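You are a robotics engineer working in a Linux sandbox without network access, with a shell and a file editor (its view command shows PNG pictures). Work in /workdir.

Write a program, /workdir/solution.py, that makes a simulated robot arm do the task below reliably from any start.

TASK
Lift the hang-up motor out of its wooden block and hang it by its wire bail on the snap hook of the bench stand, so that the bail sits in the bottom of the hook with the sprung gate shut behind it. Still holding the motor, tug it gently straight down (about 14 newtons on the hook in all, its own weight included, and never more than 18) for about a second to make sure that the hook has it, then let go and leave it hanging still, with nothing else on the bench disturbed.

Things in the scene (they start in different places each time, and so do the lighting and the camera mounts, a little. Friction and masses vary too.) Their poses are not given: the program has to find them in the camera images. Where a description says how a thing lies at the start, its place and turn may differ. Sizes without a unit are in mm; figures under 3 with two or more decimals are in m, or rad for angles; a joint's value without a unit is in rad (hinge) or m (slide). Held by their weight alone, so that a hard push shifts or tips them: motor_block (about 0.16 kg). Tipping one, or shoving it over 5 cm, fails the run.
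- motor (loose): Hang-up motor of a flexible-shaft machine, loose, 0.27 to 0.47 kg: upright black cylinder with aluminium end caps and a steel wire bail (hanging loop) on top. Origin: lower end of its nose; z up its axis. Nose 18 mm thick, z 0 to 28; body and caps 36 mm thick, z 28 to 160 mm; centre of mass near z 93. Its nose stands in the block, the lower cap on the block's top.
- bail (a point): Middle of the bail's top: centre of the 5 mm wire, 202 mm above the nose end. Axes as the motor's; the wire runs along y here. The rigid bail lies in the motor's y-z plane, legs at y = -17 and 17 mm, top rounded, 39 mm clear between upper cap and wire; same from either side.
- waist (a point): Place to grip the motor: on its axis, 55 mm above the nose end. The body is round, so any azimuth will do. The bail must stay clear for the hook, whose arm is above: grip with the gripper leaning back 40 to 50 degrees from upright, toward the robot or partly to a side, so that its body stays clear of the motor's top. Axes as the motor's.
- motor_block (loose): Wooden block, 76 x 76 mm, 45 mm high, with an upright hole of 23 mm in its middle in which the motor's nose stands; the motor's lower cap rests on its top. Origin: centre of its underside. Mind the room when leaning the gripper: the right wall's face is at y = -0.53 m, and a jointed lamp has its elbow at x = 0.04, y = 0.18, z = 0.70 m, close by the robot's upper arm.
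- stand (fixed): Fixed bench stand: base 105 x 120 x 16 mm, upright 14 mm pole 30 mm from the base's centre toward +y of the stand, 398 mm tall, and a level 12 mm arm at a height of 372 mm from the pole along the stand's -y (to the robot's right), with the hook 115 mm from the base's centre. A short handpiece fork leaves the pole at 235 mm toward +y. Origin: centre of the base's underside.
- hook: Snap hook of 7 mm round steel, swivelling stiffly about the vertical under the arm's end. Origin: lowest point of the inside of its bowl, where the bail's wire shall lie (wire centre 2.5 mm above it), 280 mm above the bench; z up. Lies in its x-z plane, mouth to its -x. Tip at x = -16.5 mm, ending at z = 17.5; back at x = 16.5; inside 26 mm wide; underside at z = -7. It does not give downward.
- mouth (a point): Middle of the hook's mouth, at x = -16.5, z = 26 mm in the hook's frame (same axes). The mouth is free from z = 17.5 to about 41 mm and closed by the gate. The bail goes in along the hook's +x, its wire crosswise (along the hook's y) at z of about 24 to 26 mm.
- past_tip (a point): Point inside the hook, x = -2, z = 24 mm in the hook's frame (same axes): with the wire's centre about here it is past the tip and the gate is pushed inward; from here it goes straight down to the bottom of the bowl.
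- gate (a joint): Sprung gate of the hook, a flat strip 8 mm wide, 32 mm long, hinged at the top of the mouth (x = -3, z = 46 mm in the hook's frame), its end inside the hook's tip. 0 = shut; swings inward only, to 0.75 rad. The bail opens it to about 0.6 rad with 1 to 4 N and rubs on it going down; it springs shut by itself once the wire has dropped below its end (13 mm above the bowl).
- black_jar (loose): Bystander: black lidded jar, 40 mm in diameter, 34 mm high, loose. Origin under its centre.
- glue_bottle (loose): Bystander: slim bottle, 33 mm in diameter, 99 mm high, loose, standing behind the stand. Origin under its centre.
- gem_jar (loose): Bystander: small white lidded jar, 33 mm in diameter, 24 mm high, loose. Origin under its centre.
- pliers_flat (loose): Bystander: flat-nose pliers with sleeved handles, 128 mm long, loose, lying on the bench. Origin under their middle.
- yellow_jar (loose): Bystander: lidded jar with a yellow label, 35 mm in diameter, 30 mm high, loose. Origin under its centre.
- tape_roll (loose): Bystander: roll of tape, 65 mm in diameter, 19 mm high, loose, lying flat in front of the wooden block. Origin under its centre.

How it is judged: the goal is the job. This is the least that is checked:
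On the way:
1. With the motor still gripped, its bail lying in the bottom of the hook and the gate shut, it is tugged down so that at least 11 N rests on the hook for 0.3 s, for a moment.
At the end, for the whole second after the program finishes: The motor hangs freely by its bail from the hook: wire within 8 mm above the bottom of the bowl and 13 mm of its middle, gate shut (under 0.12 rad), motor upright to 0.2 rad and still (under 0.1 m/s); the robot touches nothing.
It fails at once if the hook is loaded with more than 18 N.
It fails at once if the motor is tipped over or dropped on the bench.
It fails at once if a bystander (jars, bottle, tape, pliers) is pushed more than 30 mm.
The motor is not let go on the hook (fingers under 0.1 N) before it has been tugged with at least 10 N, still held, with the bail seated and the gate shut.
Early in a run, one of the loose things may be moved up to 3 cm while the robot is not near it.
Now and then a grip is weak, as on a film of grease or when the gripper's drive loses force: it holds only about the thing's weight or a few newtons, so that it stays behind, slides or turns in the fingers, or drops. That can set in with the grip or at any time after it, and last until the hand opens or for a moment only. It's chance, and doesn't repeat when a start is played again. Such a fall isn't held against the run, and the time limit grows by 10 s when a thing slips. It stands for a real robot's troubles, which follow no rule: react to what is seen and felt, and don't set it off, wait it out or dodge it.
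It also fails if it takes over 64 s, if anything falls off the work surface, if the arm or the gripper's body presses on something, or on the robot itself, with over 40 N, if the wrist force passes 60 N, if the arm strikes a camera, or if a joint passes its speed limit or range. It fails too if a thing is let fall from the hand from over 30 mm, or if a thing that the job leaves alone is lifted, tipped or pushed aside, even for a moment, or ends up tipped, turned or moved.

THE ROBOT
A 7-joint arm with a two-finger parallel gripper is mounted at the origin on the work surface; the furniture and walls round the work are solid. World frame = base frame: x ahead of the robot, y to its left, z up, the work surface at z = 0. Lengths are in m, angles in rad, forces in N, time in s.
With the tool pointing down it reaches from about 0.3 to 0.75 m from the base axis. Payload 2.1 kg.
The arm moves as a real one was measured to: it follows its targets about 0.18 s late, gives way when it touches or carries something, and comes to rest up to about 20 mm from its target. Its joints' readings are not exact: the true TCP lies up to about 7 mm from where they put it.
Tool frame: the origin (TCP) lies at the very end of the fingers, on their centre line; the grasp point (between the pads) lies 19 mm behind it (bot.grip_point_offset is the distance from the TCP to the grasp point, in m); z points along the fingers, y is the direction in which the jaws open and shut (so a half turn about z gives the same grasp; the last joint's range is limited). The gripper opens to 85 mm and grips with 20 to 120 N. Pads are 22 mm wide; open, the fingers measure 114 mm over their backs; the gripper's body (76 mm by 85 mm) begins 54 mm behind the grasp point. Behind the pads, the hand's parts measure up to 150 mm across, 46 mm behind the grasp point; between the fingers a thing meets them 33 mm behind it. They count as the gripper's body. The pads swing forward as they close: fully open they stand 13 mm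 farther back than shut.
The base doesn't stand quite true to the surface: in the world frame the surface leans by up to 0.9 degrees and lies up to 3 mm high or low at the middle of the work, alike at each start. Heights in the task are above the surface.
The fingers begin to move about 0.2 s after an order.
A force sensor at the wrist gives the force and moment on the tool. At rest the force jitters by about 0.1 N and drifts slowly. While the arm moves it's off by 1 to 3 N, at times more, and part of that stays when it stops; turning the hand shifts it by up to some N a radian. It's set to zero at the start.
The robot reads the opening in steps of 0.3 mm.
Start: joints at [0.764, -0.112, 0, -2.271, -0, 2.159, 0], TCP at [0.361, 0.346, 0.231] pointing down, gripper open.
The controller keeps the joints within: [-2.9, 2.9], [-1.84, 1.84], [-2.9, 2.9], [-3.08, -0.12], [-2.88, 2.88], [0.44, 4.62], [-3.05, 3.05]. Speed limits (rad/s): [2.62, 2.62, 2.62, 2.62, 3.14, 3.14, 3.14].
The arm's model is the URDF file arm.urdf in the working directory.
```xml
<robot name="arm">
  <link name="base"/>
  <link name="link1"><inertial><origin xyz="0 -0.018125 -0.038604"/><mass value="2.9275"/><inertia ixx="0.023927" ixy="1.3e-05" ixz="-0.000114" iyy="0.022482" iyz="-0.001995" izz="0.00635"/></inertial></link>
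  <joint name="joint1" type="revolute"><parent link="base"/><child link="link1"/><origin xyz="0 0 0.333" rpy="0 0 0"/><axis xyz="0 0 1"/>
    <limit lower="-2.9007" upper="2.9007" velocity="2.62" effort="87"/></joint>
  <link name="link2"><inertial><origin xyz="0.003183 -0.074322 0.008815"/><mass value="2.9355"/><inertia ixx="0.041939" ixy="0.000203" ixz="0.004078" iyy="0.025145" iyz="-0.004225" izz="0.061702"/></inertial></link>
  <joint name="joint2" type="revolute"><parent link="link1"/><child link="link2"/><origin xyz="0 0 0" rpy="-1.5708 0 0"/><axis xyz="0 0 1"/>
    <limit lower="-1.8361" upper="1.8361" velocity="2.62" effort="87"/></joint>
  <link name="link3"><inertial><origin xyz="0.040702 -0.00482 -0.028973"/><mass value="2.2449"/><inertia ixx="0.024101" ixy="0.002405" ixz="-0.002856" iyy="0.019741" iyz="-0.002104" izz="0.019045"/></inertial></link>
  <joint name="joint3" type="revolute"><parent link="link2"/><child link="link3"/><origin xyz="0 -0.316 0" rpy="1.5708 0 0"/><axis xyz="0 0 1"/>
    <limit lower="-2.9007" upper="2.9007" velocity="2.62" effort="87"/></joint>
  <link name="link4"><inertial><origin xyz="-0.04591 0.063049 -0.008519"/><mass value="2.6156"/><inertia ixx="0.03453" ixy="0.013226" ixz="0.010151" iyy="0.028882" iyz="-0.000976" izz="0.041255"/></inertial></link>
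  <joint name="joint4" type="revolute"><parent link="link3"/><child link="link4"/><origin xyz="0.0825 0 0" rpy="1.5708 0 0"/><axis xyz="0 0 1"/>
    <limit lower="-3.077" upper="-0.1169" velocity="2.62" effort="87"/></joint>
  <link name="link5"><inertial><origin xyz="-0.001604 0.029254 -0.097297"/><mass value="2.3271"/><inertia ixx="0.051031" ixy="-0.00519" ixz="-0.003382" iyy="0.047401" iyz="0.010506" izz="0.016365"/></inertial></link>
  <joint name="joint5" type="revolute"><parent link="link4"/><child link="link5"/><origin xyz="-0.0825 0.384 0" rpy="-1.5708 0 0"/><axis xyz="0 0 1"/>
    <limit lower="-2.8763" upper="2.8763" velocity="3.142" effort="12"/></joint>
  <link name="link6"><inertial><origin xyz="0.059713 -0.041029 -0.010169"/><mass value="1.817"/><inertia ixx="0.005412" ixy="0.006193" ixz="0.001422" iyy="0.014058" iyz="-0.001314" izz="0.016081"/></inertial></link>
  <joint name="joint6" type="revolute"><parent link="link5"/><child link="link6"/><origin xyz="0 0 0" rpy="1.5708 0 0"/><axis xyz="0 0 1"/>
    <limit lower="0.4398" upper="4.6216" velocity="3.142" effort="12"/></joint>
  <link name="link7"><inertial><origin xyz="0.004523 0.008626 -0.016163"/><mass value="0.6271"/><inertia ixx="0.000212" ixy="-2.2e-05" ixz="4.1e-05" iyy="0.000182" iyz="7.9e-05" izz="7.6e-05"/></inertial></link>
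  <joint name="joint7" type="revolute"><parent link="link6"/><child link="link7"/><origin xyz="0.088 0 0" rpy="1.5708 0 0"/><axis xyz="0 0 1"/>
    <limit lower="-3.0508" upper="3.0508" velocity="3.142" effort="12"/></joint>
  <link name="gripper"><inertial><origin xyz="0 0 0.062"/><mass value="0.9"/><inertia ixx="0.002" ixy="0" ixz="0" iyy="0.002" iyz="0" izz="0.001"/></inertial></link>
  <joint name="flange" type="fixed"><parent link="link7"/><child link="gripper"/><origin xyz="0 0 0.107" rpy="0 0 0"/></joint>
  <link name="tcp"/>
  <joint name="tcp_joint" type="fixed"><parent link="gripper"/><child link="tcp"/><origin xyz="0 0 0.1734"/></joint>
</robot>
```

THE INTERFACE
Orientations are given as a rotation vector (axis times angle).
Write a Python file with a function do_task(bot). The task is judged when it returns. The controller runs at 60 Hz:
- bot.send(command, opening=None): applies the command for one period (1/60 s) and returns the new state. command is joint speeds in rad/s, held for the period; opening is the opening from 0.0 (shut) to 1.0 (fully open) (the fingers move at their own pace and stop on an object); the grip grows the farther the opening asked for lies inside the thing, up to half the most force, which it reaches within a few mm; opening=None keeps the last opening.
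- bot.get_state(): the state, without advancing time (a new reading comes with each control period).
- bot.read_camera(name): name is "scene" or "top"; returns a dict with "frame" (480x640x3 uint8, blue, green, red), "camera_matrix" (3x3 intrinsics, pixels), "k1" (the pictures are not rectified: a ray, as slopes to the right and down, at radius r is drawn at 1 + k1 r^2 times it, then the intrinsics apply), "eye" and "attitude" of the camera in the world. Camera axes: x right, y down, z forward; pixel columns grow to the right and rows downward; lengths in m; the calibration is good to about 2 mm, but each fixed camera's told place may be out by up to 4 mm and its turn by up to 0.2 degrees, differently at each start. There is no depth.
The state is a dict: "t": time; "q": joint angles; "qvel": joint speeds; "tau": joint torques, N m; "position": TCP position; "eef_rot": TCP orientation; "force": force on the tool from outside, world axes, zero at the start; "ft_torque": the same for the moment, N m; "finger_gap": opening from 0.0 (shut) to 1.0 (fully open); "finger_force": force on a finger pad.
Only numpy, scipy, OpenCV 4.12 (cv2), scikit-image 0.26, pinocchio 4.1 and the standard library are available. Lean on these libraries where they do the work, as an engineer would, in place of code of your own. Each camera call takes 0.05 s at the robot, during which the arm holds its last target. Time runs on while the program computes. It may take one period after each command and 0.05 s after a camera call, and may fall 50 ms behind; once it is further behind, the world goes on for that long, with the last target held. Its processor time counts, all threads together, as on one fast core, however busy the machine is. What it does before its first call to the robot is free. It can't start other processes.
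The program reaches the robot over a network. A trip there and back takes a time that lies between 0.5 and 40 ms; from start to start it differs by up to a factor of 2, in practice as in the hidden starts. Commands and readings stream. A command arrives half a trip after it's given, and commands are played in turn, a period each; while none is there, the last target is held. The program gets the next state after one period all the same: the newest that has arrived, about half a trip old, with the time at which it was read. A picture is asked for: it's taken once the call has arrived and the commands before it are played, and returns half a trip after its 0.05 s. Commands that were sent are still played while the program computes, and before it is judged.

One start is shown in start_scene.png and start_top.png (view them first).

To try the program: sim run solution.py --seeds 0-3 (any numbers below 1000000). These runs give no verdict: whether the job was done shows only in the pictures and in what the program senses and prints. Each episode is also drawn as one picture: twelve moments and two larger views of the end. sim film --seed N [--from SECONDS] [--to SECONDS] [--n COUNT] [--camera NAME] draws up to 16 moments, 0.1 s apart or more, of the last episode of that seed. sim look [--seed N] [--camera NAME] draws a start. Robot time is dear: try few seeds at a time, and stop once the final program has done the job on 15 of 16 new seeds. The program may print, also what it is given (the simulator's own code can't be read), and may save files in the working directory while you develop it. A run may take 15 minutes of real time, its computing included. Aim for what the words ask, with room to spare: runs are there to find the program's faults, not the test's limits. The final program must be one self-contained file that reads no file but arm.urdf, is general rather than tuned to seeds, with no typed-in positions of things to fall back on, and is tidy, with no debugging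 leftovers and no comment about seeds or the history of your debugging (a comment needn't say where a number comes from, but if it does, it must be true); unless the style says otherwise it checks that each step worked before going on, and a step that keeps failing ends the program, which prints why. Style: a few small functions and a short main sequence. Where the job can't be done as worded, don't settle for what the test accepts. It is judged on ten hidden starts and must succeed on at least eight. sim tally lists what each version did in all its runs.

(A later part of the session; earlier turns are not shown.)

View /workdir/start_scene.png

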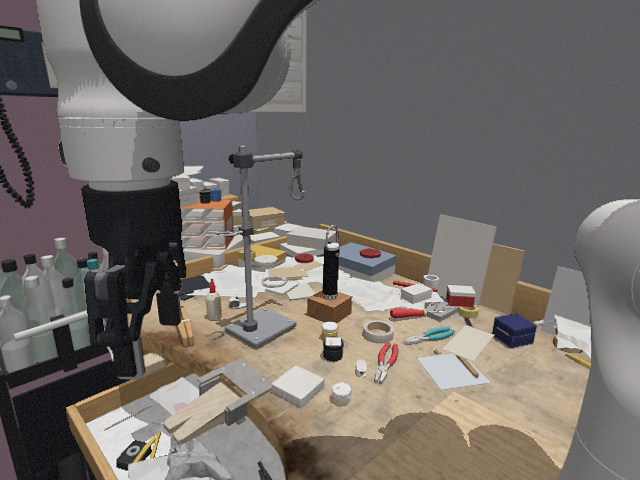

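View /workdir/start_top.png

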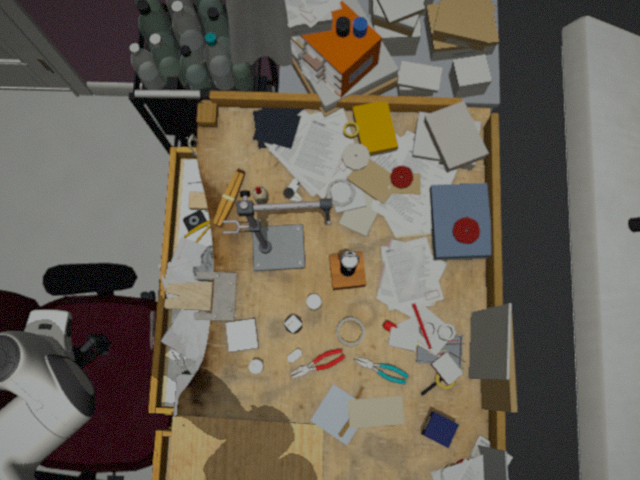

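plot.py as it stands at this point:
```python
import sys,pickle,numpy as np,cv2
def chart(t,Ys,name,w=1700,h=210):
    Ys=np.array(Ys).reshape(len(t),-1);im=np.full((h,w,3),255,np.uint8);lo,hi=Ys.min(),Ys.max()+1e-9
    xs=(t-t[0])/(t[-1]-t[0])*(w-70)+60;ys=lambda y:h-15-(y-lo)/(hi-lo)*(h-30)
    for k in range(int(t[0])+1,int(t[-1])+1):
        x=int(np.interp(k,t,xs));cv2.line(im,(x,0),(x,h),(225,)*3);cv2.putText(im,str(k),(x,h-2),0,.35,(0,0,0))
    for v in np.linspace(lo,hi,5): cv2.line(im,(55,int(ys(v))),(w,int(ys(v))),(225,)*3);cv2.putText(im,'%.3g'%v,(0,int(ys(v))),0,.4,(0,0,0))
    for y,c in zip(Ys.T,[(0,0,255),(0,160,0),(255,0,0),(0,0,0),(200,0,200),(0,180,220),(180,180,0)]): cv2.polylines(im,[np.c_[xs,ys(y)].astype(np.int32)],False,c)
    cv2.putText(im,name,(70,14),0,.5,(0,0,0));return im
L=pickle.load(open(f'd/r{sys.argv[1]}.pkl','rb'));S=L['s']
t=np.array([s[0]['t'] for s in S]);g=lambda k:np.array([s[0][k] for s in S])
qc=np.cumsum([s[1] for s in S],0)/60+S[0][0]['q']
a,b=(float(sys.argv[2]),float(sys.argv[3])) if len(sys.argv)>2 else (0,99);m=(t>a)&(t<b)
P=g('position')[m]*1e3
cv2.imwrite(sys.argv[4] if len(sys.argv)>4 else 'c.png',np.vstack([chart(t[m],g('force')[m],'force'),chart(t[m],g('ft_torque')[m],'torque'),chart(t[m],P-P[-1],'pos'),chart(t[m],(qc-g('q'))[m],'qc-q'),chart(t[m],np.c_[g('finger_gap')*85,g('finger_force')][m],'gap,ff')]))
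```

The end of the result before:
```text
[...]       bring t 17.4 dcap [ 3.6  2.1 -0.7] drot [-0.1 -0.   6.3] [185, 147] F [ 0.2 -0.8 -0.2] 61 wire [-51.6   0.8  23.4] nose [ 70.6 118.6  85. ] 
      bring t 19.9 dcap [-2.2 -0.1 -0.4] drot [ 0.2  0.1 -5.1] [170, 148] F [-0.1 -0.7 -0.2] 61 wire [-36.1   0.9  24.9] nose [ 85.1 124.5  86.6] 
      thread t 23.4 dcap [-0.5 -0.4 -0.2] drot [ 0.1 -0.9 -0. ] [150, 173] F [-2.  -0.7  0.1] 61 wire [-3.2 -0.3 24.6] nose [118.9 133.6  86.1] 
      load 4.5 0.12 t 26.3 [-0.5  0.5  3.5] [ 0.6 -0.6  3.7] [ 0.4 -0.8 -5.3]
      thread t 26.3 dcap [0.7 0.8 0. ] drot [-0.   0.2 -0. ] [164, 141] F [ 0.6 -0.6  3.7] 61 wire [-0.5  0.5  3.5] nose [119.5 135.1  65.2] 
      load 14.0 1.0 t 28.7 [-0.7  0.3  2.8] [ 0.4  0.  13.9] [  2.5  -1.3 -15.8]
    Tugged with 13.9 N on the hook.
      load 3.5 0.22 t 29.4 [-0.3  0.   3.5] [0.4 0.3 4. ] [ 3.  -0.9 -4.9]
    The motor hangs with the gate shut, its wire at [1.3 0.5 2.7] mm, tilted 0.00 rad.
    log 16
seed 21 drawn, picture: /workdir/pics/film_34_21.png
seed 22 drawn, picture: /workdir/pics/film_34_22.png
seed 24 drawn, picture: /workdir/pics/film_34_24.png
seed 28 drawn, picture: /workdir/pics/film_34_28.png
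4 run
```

```bash
cd /workdir; cat > p_inj.py <<'E'

# development only: emulate a weak grip by easing the commanded opening
W={'on':False,'done':False,'cmd':1.0,'o':None,'t':0}
_send=Rec.send
def weak_send(s,c,opening=None):
    st=s.b.get_state()
    if opening is not None: W['cmd']=opening
    if W['on'] and W['o'] is None and W['cmd']==0 and st['finger_gap']<.45: W['o']=(35.6)/85; W['t']=st['t']; print('  >> weak from',st['t'])
    if W['o'] is not None:
        if W['cmd']>.46 or st['t']-W['t']>DUR: W['o']=None;W['on']=False; print('  >> weak ends',st['t'],'ff',round(st['finger_force'],1))
        else:
            if st['t']-W['t']>.3: W['o']+=np.clip(st['finger_force']-FF,-3,3)*.00012
            return _send(s,c,W['o'])
    return _send(s,c,W['cmd'])
Rec.send=weak_send
def _wrap(name):
    f=globals()[name]
    def g(*a,**k):
        if not W['done']: W['on']=W['done']=True
        return f(*a,**k)
    globals()[name]=g
_wrap(WHEN)
E
mkinj(){ (cat dev.py; echo "WHEN,FF,DUR='$2',$3,$4"; cat p_inj.py) > inj_$1.py; }
mkinj a pick 1.0 99; mkinj c tug 3.0 99; mkinj b present 1.3 99
(cat dev.py; cat <<'E'
_p=thread;_n=[0]
def thread(job):
    _n[0]+=1
    if _n[0]==1: raise Slip('false alarm')
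    _p(job)
E
) > inj_d.py
sim run inj_a.py --seeds 30; sim run inj_b.py --seeds 31;  sim run inj_c.py --seeds 32; sim run inj_d.py --seeds 33
```

```text
seed 30: stopped at 23.20 s: the arm or the gripper's body pressed on something with over 40 N (arm upper2 on magnifier_lamp_c4) (23.2 s, 2.27 s of it while the program computed)
  peaks (forces smoothed over 0.04 s; joint_speed as a share of its limit): {'wrist_N': 4.27, 'joint_speed': 0.4}
  printed:
    motor [ 0.5594 -0.1491  0.0179] 9.0 az 11.0 hook [ 0.6779 -0.1175  0.28  ] 24.0 350 121
      touch 40.4 0.078 0.5
      >> weak from 11.475
      pick t 11.8 dcap [ 0.4 -0.2  0.3] drot [ 0.3  0.2 -1.3] [198, 138] F [ 0.3 -0.1 -1.3] 9 wire [-120.3   17.7  -59.6] nose [-0.4  0.2  0.5] 
      pick t 13.8 dcap [ -1.3   0.7 -45.3] drot [4.5 2.8 1.8] [176, 136] F [0. 0. 0.] 0 wire [-119.4   15.5  -62.2] nose [-10.7  12.3  -1.1] SLIP
    Taking a new grip: the motor slipped while it was lifted.
      set_down t 17.0 dcap [ 11.   -5.4 -69.4] drot [20.4 15.7  7.9] [167, 123] F [-0.1  0.5 -3.9] 2 wire [-109.9   10.2  -97.2] nose [-54.8  50.4 -17. ] SLIP
      >> weak ends 21.025 ff 1.0
    log 18
seed 30 drawn, picture: /workdir/pics/film_35_30.png
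1 run
seed 31: ran (28.02 s, 2.33 s of it while the program computed)
  peaks (forces smoothed over 0.04 s; joint_speed as a share of its limit): {'wrist_N': 4.8, 'joint_speed': 0.44}
  printed:
    motor [ 0.6172 -0.2465  0.0164] -25.0 az -2.0 hook [ 0.7178 -0.1106  0.28  ] 17.0 320 126
      touch 36.0 -0.07 0.1
      pick t 11.2 dcap [-1.2  2.7  0.7] drot [-0.2  0.7 -9.1] [182, 148] F [-1.   0.4  2. ] 59 wire [-135.   -99.1  -60.7] nose [-3.   3.2  0.9] 
      pick t 13.4 dcap [ 0.9 -1.3 -0.9] drot [0.3 0.8 0.5] [172, 157] F [0. 0. 0.] 60 wire [-135.  -101.2  -19.8] nose [-4.4  3.8 41.9] 
      >> weak from 13.7
      bring t 14.8 dcap [  3.4   0.6 -28.6] drot [ 1.   2.7 -6.7] [170, 159] F [0.  0.5 4.3] 2 wire [-117.3  -90.7  -33. ] nose [ 5.1 27.3 29.1] SLIP
    Taking a new grip: the motor slipped on the way to the hook.
      set_down t 16.0 dcap [-0.3 -0.3  0.2] drot [ 0.1 -0.1  2.6] [165, 158] F [-0.  -0.4  2.2] 0 wire [-118.4  -88.9  -32.8] nose [ 5.1 25.9 29.2] 
      set_down t 18.4 dcap [ -7.4  -3.7 -11.2] drot [ 1.1 -0.1 -6.3] [136, 151] F [-0.1  0.1  1.9] 1 wire [-132.9  -79.4  -35. ] nose [-1.1 23.8 26.6] SLIP
      set_down t 20.9 dcap [  8.1  -8.  -61.9] drot [ 5.6 18.7 19.4] [116, 152] F [ 0.  -0.   4.8] 2 wire [-117.3  -99.8  -86.1] nose [-30.7  52.9 -13.1] SLIP
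      >> weak ends 24.0417 ff 0.8
    Stopped: no standing motor is to be seen.
    log 19
seed 31 drawn, picture: /workdir/pics/film_36_31.png
1 run
seed 32: ran (41.07 s, 1.79 s of it while the program computed)
  peaks (forces smoothed over 0.04 s; joint_speed as a share of its limit): {'wrist_N': 10.61, 'joint_speed': 0.39}
  printed:
    motor [ 0.6042 -0.14    0.0165] -25.0 az 7.0 hook [ 0.6928 -0.1022  0.28  ] 5.0 390 104
      touch 38.8 -0.085 0.4
      pick t 11.8 dcap [-0.2  1.6 -0.4] drot [0.1 0.4 0.2] [266, 133] F [ 0.6 -0.2  0.2] 62 wire [-91.3 -29.1 -61.5] nose [-0.5  2.2 -0. ] 
      pick t 13.9 dcap [-0.1  0.   0.7] drot [-0.3  0.8 -2.8] [228, 132] F [0. 0. 0.] 62 wire [-90.8 -29.3 -17.1] nose [-2.7  2.4 44.5] 
      bring t 16.2 dcap [ 3.6  4.1 -0.9] drot [ 0.7 -0.2  2.3] [221, 140] F [-0.3 -0.7  0. ] 62 wire [-51.2   2.8  23.8] nose [38.  37.3 85.3] 
      bring t 18.0 dcap [-0.5 -1.1 -0.1] drot [ 0.2  0.2 -2.6] [217, 135] F [-0.4 -0.4 -0. ] 62 wire [-34.6  -1.   25.2] nose [53.5 34.2 86.7] 
      thread t 21.1 dcap [-1.1 -0.  -0.2] drot [ 0.3 -0.3  0. ] [219, 138] F [-2.4  0.1  0.2] 62 wire [-3.1  0.2 24.9] nose [85.2 38.8 86.1] 
      load 4.2 0.12 t 23.9 [-0.9 -0.   3.2] [ 0.7 -0.3  3.5] [ 0.6 -0.1 -4.5]
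      thread t 23.9 dcap [ 0.2  0.1 -0.3] drot [-0.3 -0.7  0. ] [212, 146] F [ 0.7 -0.3  3.5] 62 wire [-0.9 -0.   3.2] nose [89.7 37.3 64.4] 
      >> weak from 24.2583
      load 14.0 0 t 25.0 [-1.2 -1.4 -0.5] [ 0.5 -0.1  5.3] [  1.8  -0.7 -12.1]
    The fingers slid under the tug.
      load 3.2 0.12 t 25.3 [ 1.1 -2.7 -3.6] [0.8 0.8 3.6] [ 1.9 -0.6 -3.2]
      tug t 25.3 dcap [0.9 2.4 5.6] drot [-0.2 -0.3  0. ] [204, 139] F [0.8 0.8 3.6] 0 wire [ 2.  -0.3  2. ] nose [90.4 36.5 63.5] 
      load 14.0 0 t 26.9 [ 2.9  0.6 -1.7] [0.2 0.1 6.4] [  2.2  -0.2 -16.5]
    The fingers slid under the tug.
      load 3.2 0.12 t 27.3 [ 4.7  0.3 -0.4] [0.4 0.1 2. ] [ 2.3 -0.  -3.2]
      >> weak ends 29.0667 ff 0.2
      load 4.2 0.12 t 33.0 [ 3.6  0.7 -1.4] [0.6 0.5 3.5] [ 0.5  0.4 -3.7]
      tug t 33.0 dcap [-3.6 -1.7  4.2] drot [0.9 0.  0. ] [206, 145] F [0.6 0.5 3.5] 60 wire [-0.1 -1.3  2.7] nose [87.4 37.5 64.2] 
      load 14.0 1.0 t 35.5 [ 0.1 -0.7  2. ] [ 0.7  0.1 14. ] [  4.3   0.7 -14.7]
    Tugged with 14.0 N on the hook.
      load 3.2 0.22 t 36.2 [ 0.7 -0.5  2.6] [0.2 0.1 3.7] [ 4.8  0.8 -3.9]
    The motor hangs with the gate shut, its wire at [1.4 0.6 2.3] mm, tilted 0.02 rad.
    log 20
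seed 32 drawn, picture: /workdir/pics/film_37_32.png
1 run
seed 33: ran (37.14 s, 2.54 s of it while the program computed)
  peaks (forces smoothed over 0.04 s; joint_speed as a share of its limit): {'wrist_N': 5.5, 'joint_speed': 0.45}
  printed:
    motor [ 0.5872 -0.2632  0.0167] -47.0 az -4.0 hook [ 0.6216 -0.1261  0.28  ] -11.0 317 116
      touch 41.6 0.066 0.5
      pick t 12.3 dcap [ 1.3  0.5 -0.7] drot [-0.6  0.5  2.1] [181, 154] F [-0.3  0.1  0.1] 60 wire [  -5.7 -141.6  -61.7] nose [-0.8  0.1 -0.4] 
      pick t 14.4 dcap [-1.2 -0.1 -0.3] drot [ 0.9  0.2 -1.6] [168, 154] F [0. 0. 0.] 60 wire [  -7.  -142.5  -17.6] nose [-0.2  2.1 43.7] 
      bring t 18.6 dcap [1.4 2.  0.4] drot [-0.   0.5  4.5] [189, 143] F [ 0.6 -0.9 -0.1] 60 wire [-54.    2.1  24.7] nose [-20.1 149.   86. ] 
      bring t 21.1 dcap [-1.6 -0.   0.1] drot [ 0.2 -0.1 -6.2] [200, 163] F [ 0.2 -0.8 -0.1] 60 wire [-35.5  -0.8  24.7] nose [ -0.4 143.6  86. ] 
    Taking a new grip: false alarm.
      set_down t 22.9 dcap [ 0.3  0.5 -0.5] drot [ 0.2  0.1 -0.9] [189, 154] F [ 0.5 -0.8  0. ] 60 wire [-55.2  -0.7  24.7] nose [-19.7 148.2  86. ] 
      set_down t 26.6 dcap [-1.8 -2.2  0.1] drot [0.3 0.7 3.3] [175, 146] F [-0.2  0.1 -0.1] 60 wire [  -9.3 -143.9  -22.5] nose [-2.5 -0.1 38.8] 
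      set_down t 28.0 dcap [0.8 0.7 0.1] drot [-0.9  0.5  1.4] [174, 162] F [-0.4  0.2 -0.2] 60 wire [  -6.4 -139.7  -22.3] nose [-1.9 -1.  39. ] 
      set_down t 29.7 dcap [-0.6  0.2  0.3] drot [ 0.   0.4 -0.4] [156, 165] F [-0.3  0.3 -0. ] 60 wire [  -8.4 -141.5  -22.5] nose [-1.2  0.3 38.7] 
      set_down t 31.0 dcap [-0.2 -0.6  0.8] drot [ 0.2  0.4 -2.1] [171, 162] F [-1.   0.4  2.5] 61 wire [  -8.8 -141.5  -33.9] nose [ 0.3  2.5 27.4] 
      set_down t 32.7 dcap [-0.   0.1 -0.2] drot [-0.  -0.7  1.8] [166, 163] F [-0.4  0.2 -0.2] 60 wire [  -8.4 -137.8  -22.6] nose [ 1.5  1.4 38.6] 
      set_down t 34.0 dcap [ 0.7  0.7 -0.2] drot [-1.1  0.2  1.8] [182, 165] F [-0.1  0.  -0.1] 60 wire [  -6.8 -139.6  -23. ] nose [-1.8 -1.1 38.3] 
      set_down t 35.2 dcap [-0.4 -0.1  0.1] drot [ 0.3  0.2 -0.6] [169, 164] F [-0.4  0.2 -0. ] 60 wire [  -8.7 -141.6  -22.8] nose [-0.3  0.9 38.5] 
    Stopped: the motor could not be stood down for a new grip.
    log 21
seed 33 drawn, picture: /workdir/pics/film_38_33.png
1 run
```

```bash
cd /workdir; python - <<'E'
import pickle,numpy as np
np.set_printoptions(precision=2,suppress=True,linewidth=160)
S=pickle.load(open('d/r18.pkl','rb'))['s']
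for s in S[::45]:
    if s[0]['t']>12: print(round(s[0]['t'],1),s[0]['q'],s[0]['position'])
S=pickle.load(open('d/r20.pkl','rb'))['s']
print([(round(s[0]['t'],1),round(s[0]['finger_gap']*85,1),round(s[0]['finger_force'],2)) for s in S[::4] if 28.4<s[0]['t']<31.2])
for r in list(range(2,18))+[20,21]:
    Q=np.array([s[0]['q'] for s in pickle.load(open(f'd/r{r}.pkl','rb'))['s']])[200:];print(r,Q.min(0),Q.max(0))
E
python plot.py 20 23.5 36
```

View /workdir/c.png

View /workdir/pics/film_35_30.png

```text
12.5 [-0.44  0.31  0.12 -2.33  2.19  2.72  0.52] [ 0.57 -0.15  0.07]
13.3 [-0.43  0.21  0.13 -2.36  2.1   2.75  0.65] [ 0.57 -0.15  0.11]
14.8 [-0.43  0.2   0.13 -2.36  2.08  2.76  0.67] [ 0.57 -0.15  0.11]
15.6 [-0.4   0.1   0.12 -2.42  2.18  2.77  0.56] [ 0.57 -0.14  0.15]
16.3 [-0.39  0.08  0.12 -2.43  2.2   2.78  0.54] [ 0.57 -0.14  0.15]
18.2 [-0.39  0.08  0.11 -2.42  2.2   2.78  0.54] [ 0.57 -0.14  0.15]
18.9 [-0.38  0.05  0.1  -2.48  2.38  2.72  0.32] [ 0.56 -0.14  0.15]
19.7 [-0.37 -0.05  0.08 -2.67  2.66  2.5  -0.08] [ 0.53 -0.11  0.16]
20.4 [-0.37 -0.1   0.08 -2.81  2.76  2.32 -0.26] [ 0.51 -0.1   0.17]
21.2 [-0.37 -0.11  0.08 -2.82  2.77  2.3  -0.28] [ 0.51 -0.1   0.17]
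21.9 [-0.37 -0.12  0.07 -2.82  2.77  2.3  -0.28] [ 0.51 -0.1   0.18]
22.7 [-0.37 -0.4   0.02 -2.98  2.65  2.37 -0.19] [ 0.46 -0.1   0.22]
[(28.5, 35.5, 6.86), (28.5, 35.5, 7.06), (28.6, 35.5, 7.41), (28.7, 35.8, 5.83), (28.7, 35.8, 2.99), (28.8, 36.0, 0.86), (28.9, 36.0, 0.19), (28.9, 36.0, 0.17), (29.0, 36.0, 0.19), (29.1, 36.0, 0.2), (29.1, 36.0, 0.19), (29.2, 35.8, 0.73), (29.3, 35.8, 2.31), (29.3, 39.6, 0.21), (29.4, 40.9, 0.05), (29.5, 41.9, 0.11), (29.5, 42.9, 0.13), (29.6, 43.7, 0.14), (29.7, 44.2, 0.15), (29.7, 44.7, 0.16), (29.8, 44.7, 0.17), (29.9, 44.7, 0.2), (29.9, 43.9, 0.22), (30.0, 42.9, 0.25), (30.1, 41.4, 0.29), (30.1, 39.8, 0.32), (30.2, 38.3, 0.35), (30.3, 37.1, 0.36), (30.3, 36.3, 0.31), (30.4, 35.8, 0.67), (30.5, 34.3, 60.5), (30.5, 34.3, 60.48), (30.6, 34.3, 60.48), (30.7, 34.3, 60.49), (30.7, 34.3, 60.49), (30.8, 34.3, 60.49), (30.9, 34.3, 60.5), (30.9, 34.3, 60.5), (31.0, 34.3, 60.45), (31.1, 34.3, 60.35), (31.1, 34.3, 60.24)]
2 [-0.82 -0.02  0.02 -2.47  1.25  2.3   0.77] [-0.38  0.45  0.16 -2.15  1.63  2.57  1.05]
3 [-0.66 -0.11 -0.02 -2.61  0.9   1.87  0.48] [-0.48  0.55  0.18 -1.73  2.35  2.85  0.96]
4 [-0.67 -0.11 -0.   -2.59  1.14  2.25  0.51] [-0.4   0.49  0.17 -1.9   2.32  2.86  1.08]
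5 [-0.75 -0.1   0.   -2.52  1.12  2.23  0.7 ] [-0.38  0.56  0.17 -1.81  2.15  2.91  1.1 ]
6 [-0.66 -0.05 -0.02 -2.51  1.27  2.38  0.71] [-0.38  0.44  0.12 -1.98  1.87  2.69  1.04]
7 [-0.7  -0.07  0.   -2.54  1.35  2.42  0.66] [-0.32  0.45  0.15 -1.97  2.    2.74  1.12]
8 [-0.77 -0.1   0.01 -2.57  0.75  1.73  0.56] [-0.48  0.73  0.17 -1.39  2.27  2.87  1.02]
9 [-0.72 -0.01 -0.36 -2.44  1.21  2.27  0.41] [ 0.25  0.48  0.16 -1.91  2.78  3.17  0.93]
10 [-0.66 -0.1  -0.02 -2.59  1.21  2.32  0.53] [-0.4   0.43  0.17 -1.99  2.27  2.84  1.11]
11 [-0.85 -0.05 -0.01 -2.52  1.19  2.31  0.69] [-0.53  0.4   0.12 -2.05  1.85  2.66  1.09]
12 [-0.72 -0.04  0.02 -2.49  1.3   2.35  0.75] [-0.32  0.44  0.14 -2.06  1.76  2.71  1.13]
13 [-0.7  -0.11  0.03 -2.62  1.33  2.36  0.47] [-0.38  0.37  0.18 -2.22  2.34  2.84  0.99]
14 [-0.75 -0.11  0.02 -2.58  0.78  1.72  0.56] [-0.48  0.73  0.18 -1.35  2.27  2.87  1.  ]
15 [-0.66 -0.14 -0.   -2.62  1.29  2.43  0.55] [-0.41  0.41  0.17 -2.02  2.23  2.82  1.1 ]
16 [-0.73 -0.11  0.04 -2.59  1.45  2.59  0.55] [-0.32  0.47  0.18 -1.94  2.26  2.86  1.15]
17 [-0.76  0.06  0.01 -2.33  0.99  2.06  0.81] [-0.27  0.59  0.21 -1.89  2.02  2.87  1.06]
20 [-0.56 -0.15 -0.02 -2.63  1.22  2.3   0.51] [-0.33  0.51  0.18 -1.9   2.31  2.85  1.3 ]
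21 [-0.75 -0.11 -0.03 -2.58  1.54  2.55  0.52] [-0.39  0.45  0.18 -2.1   2.4   2.88  0.93]
```

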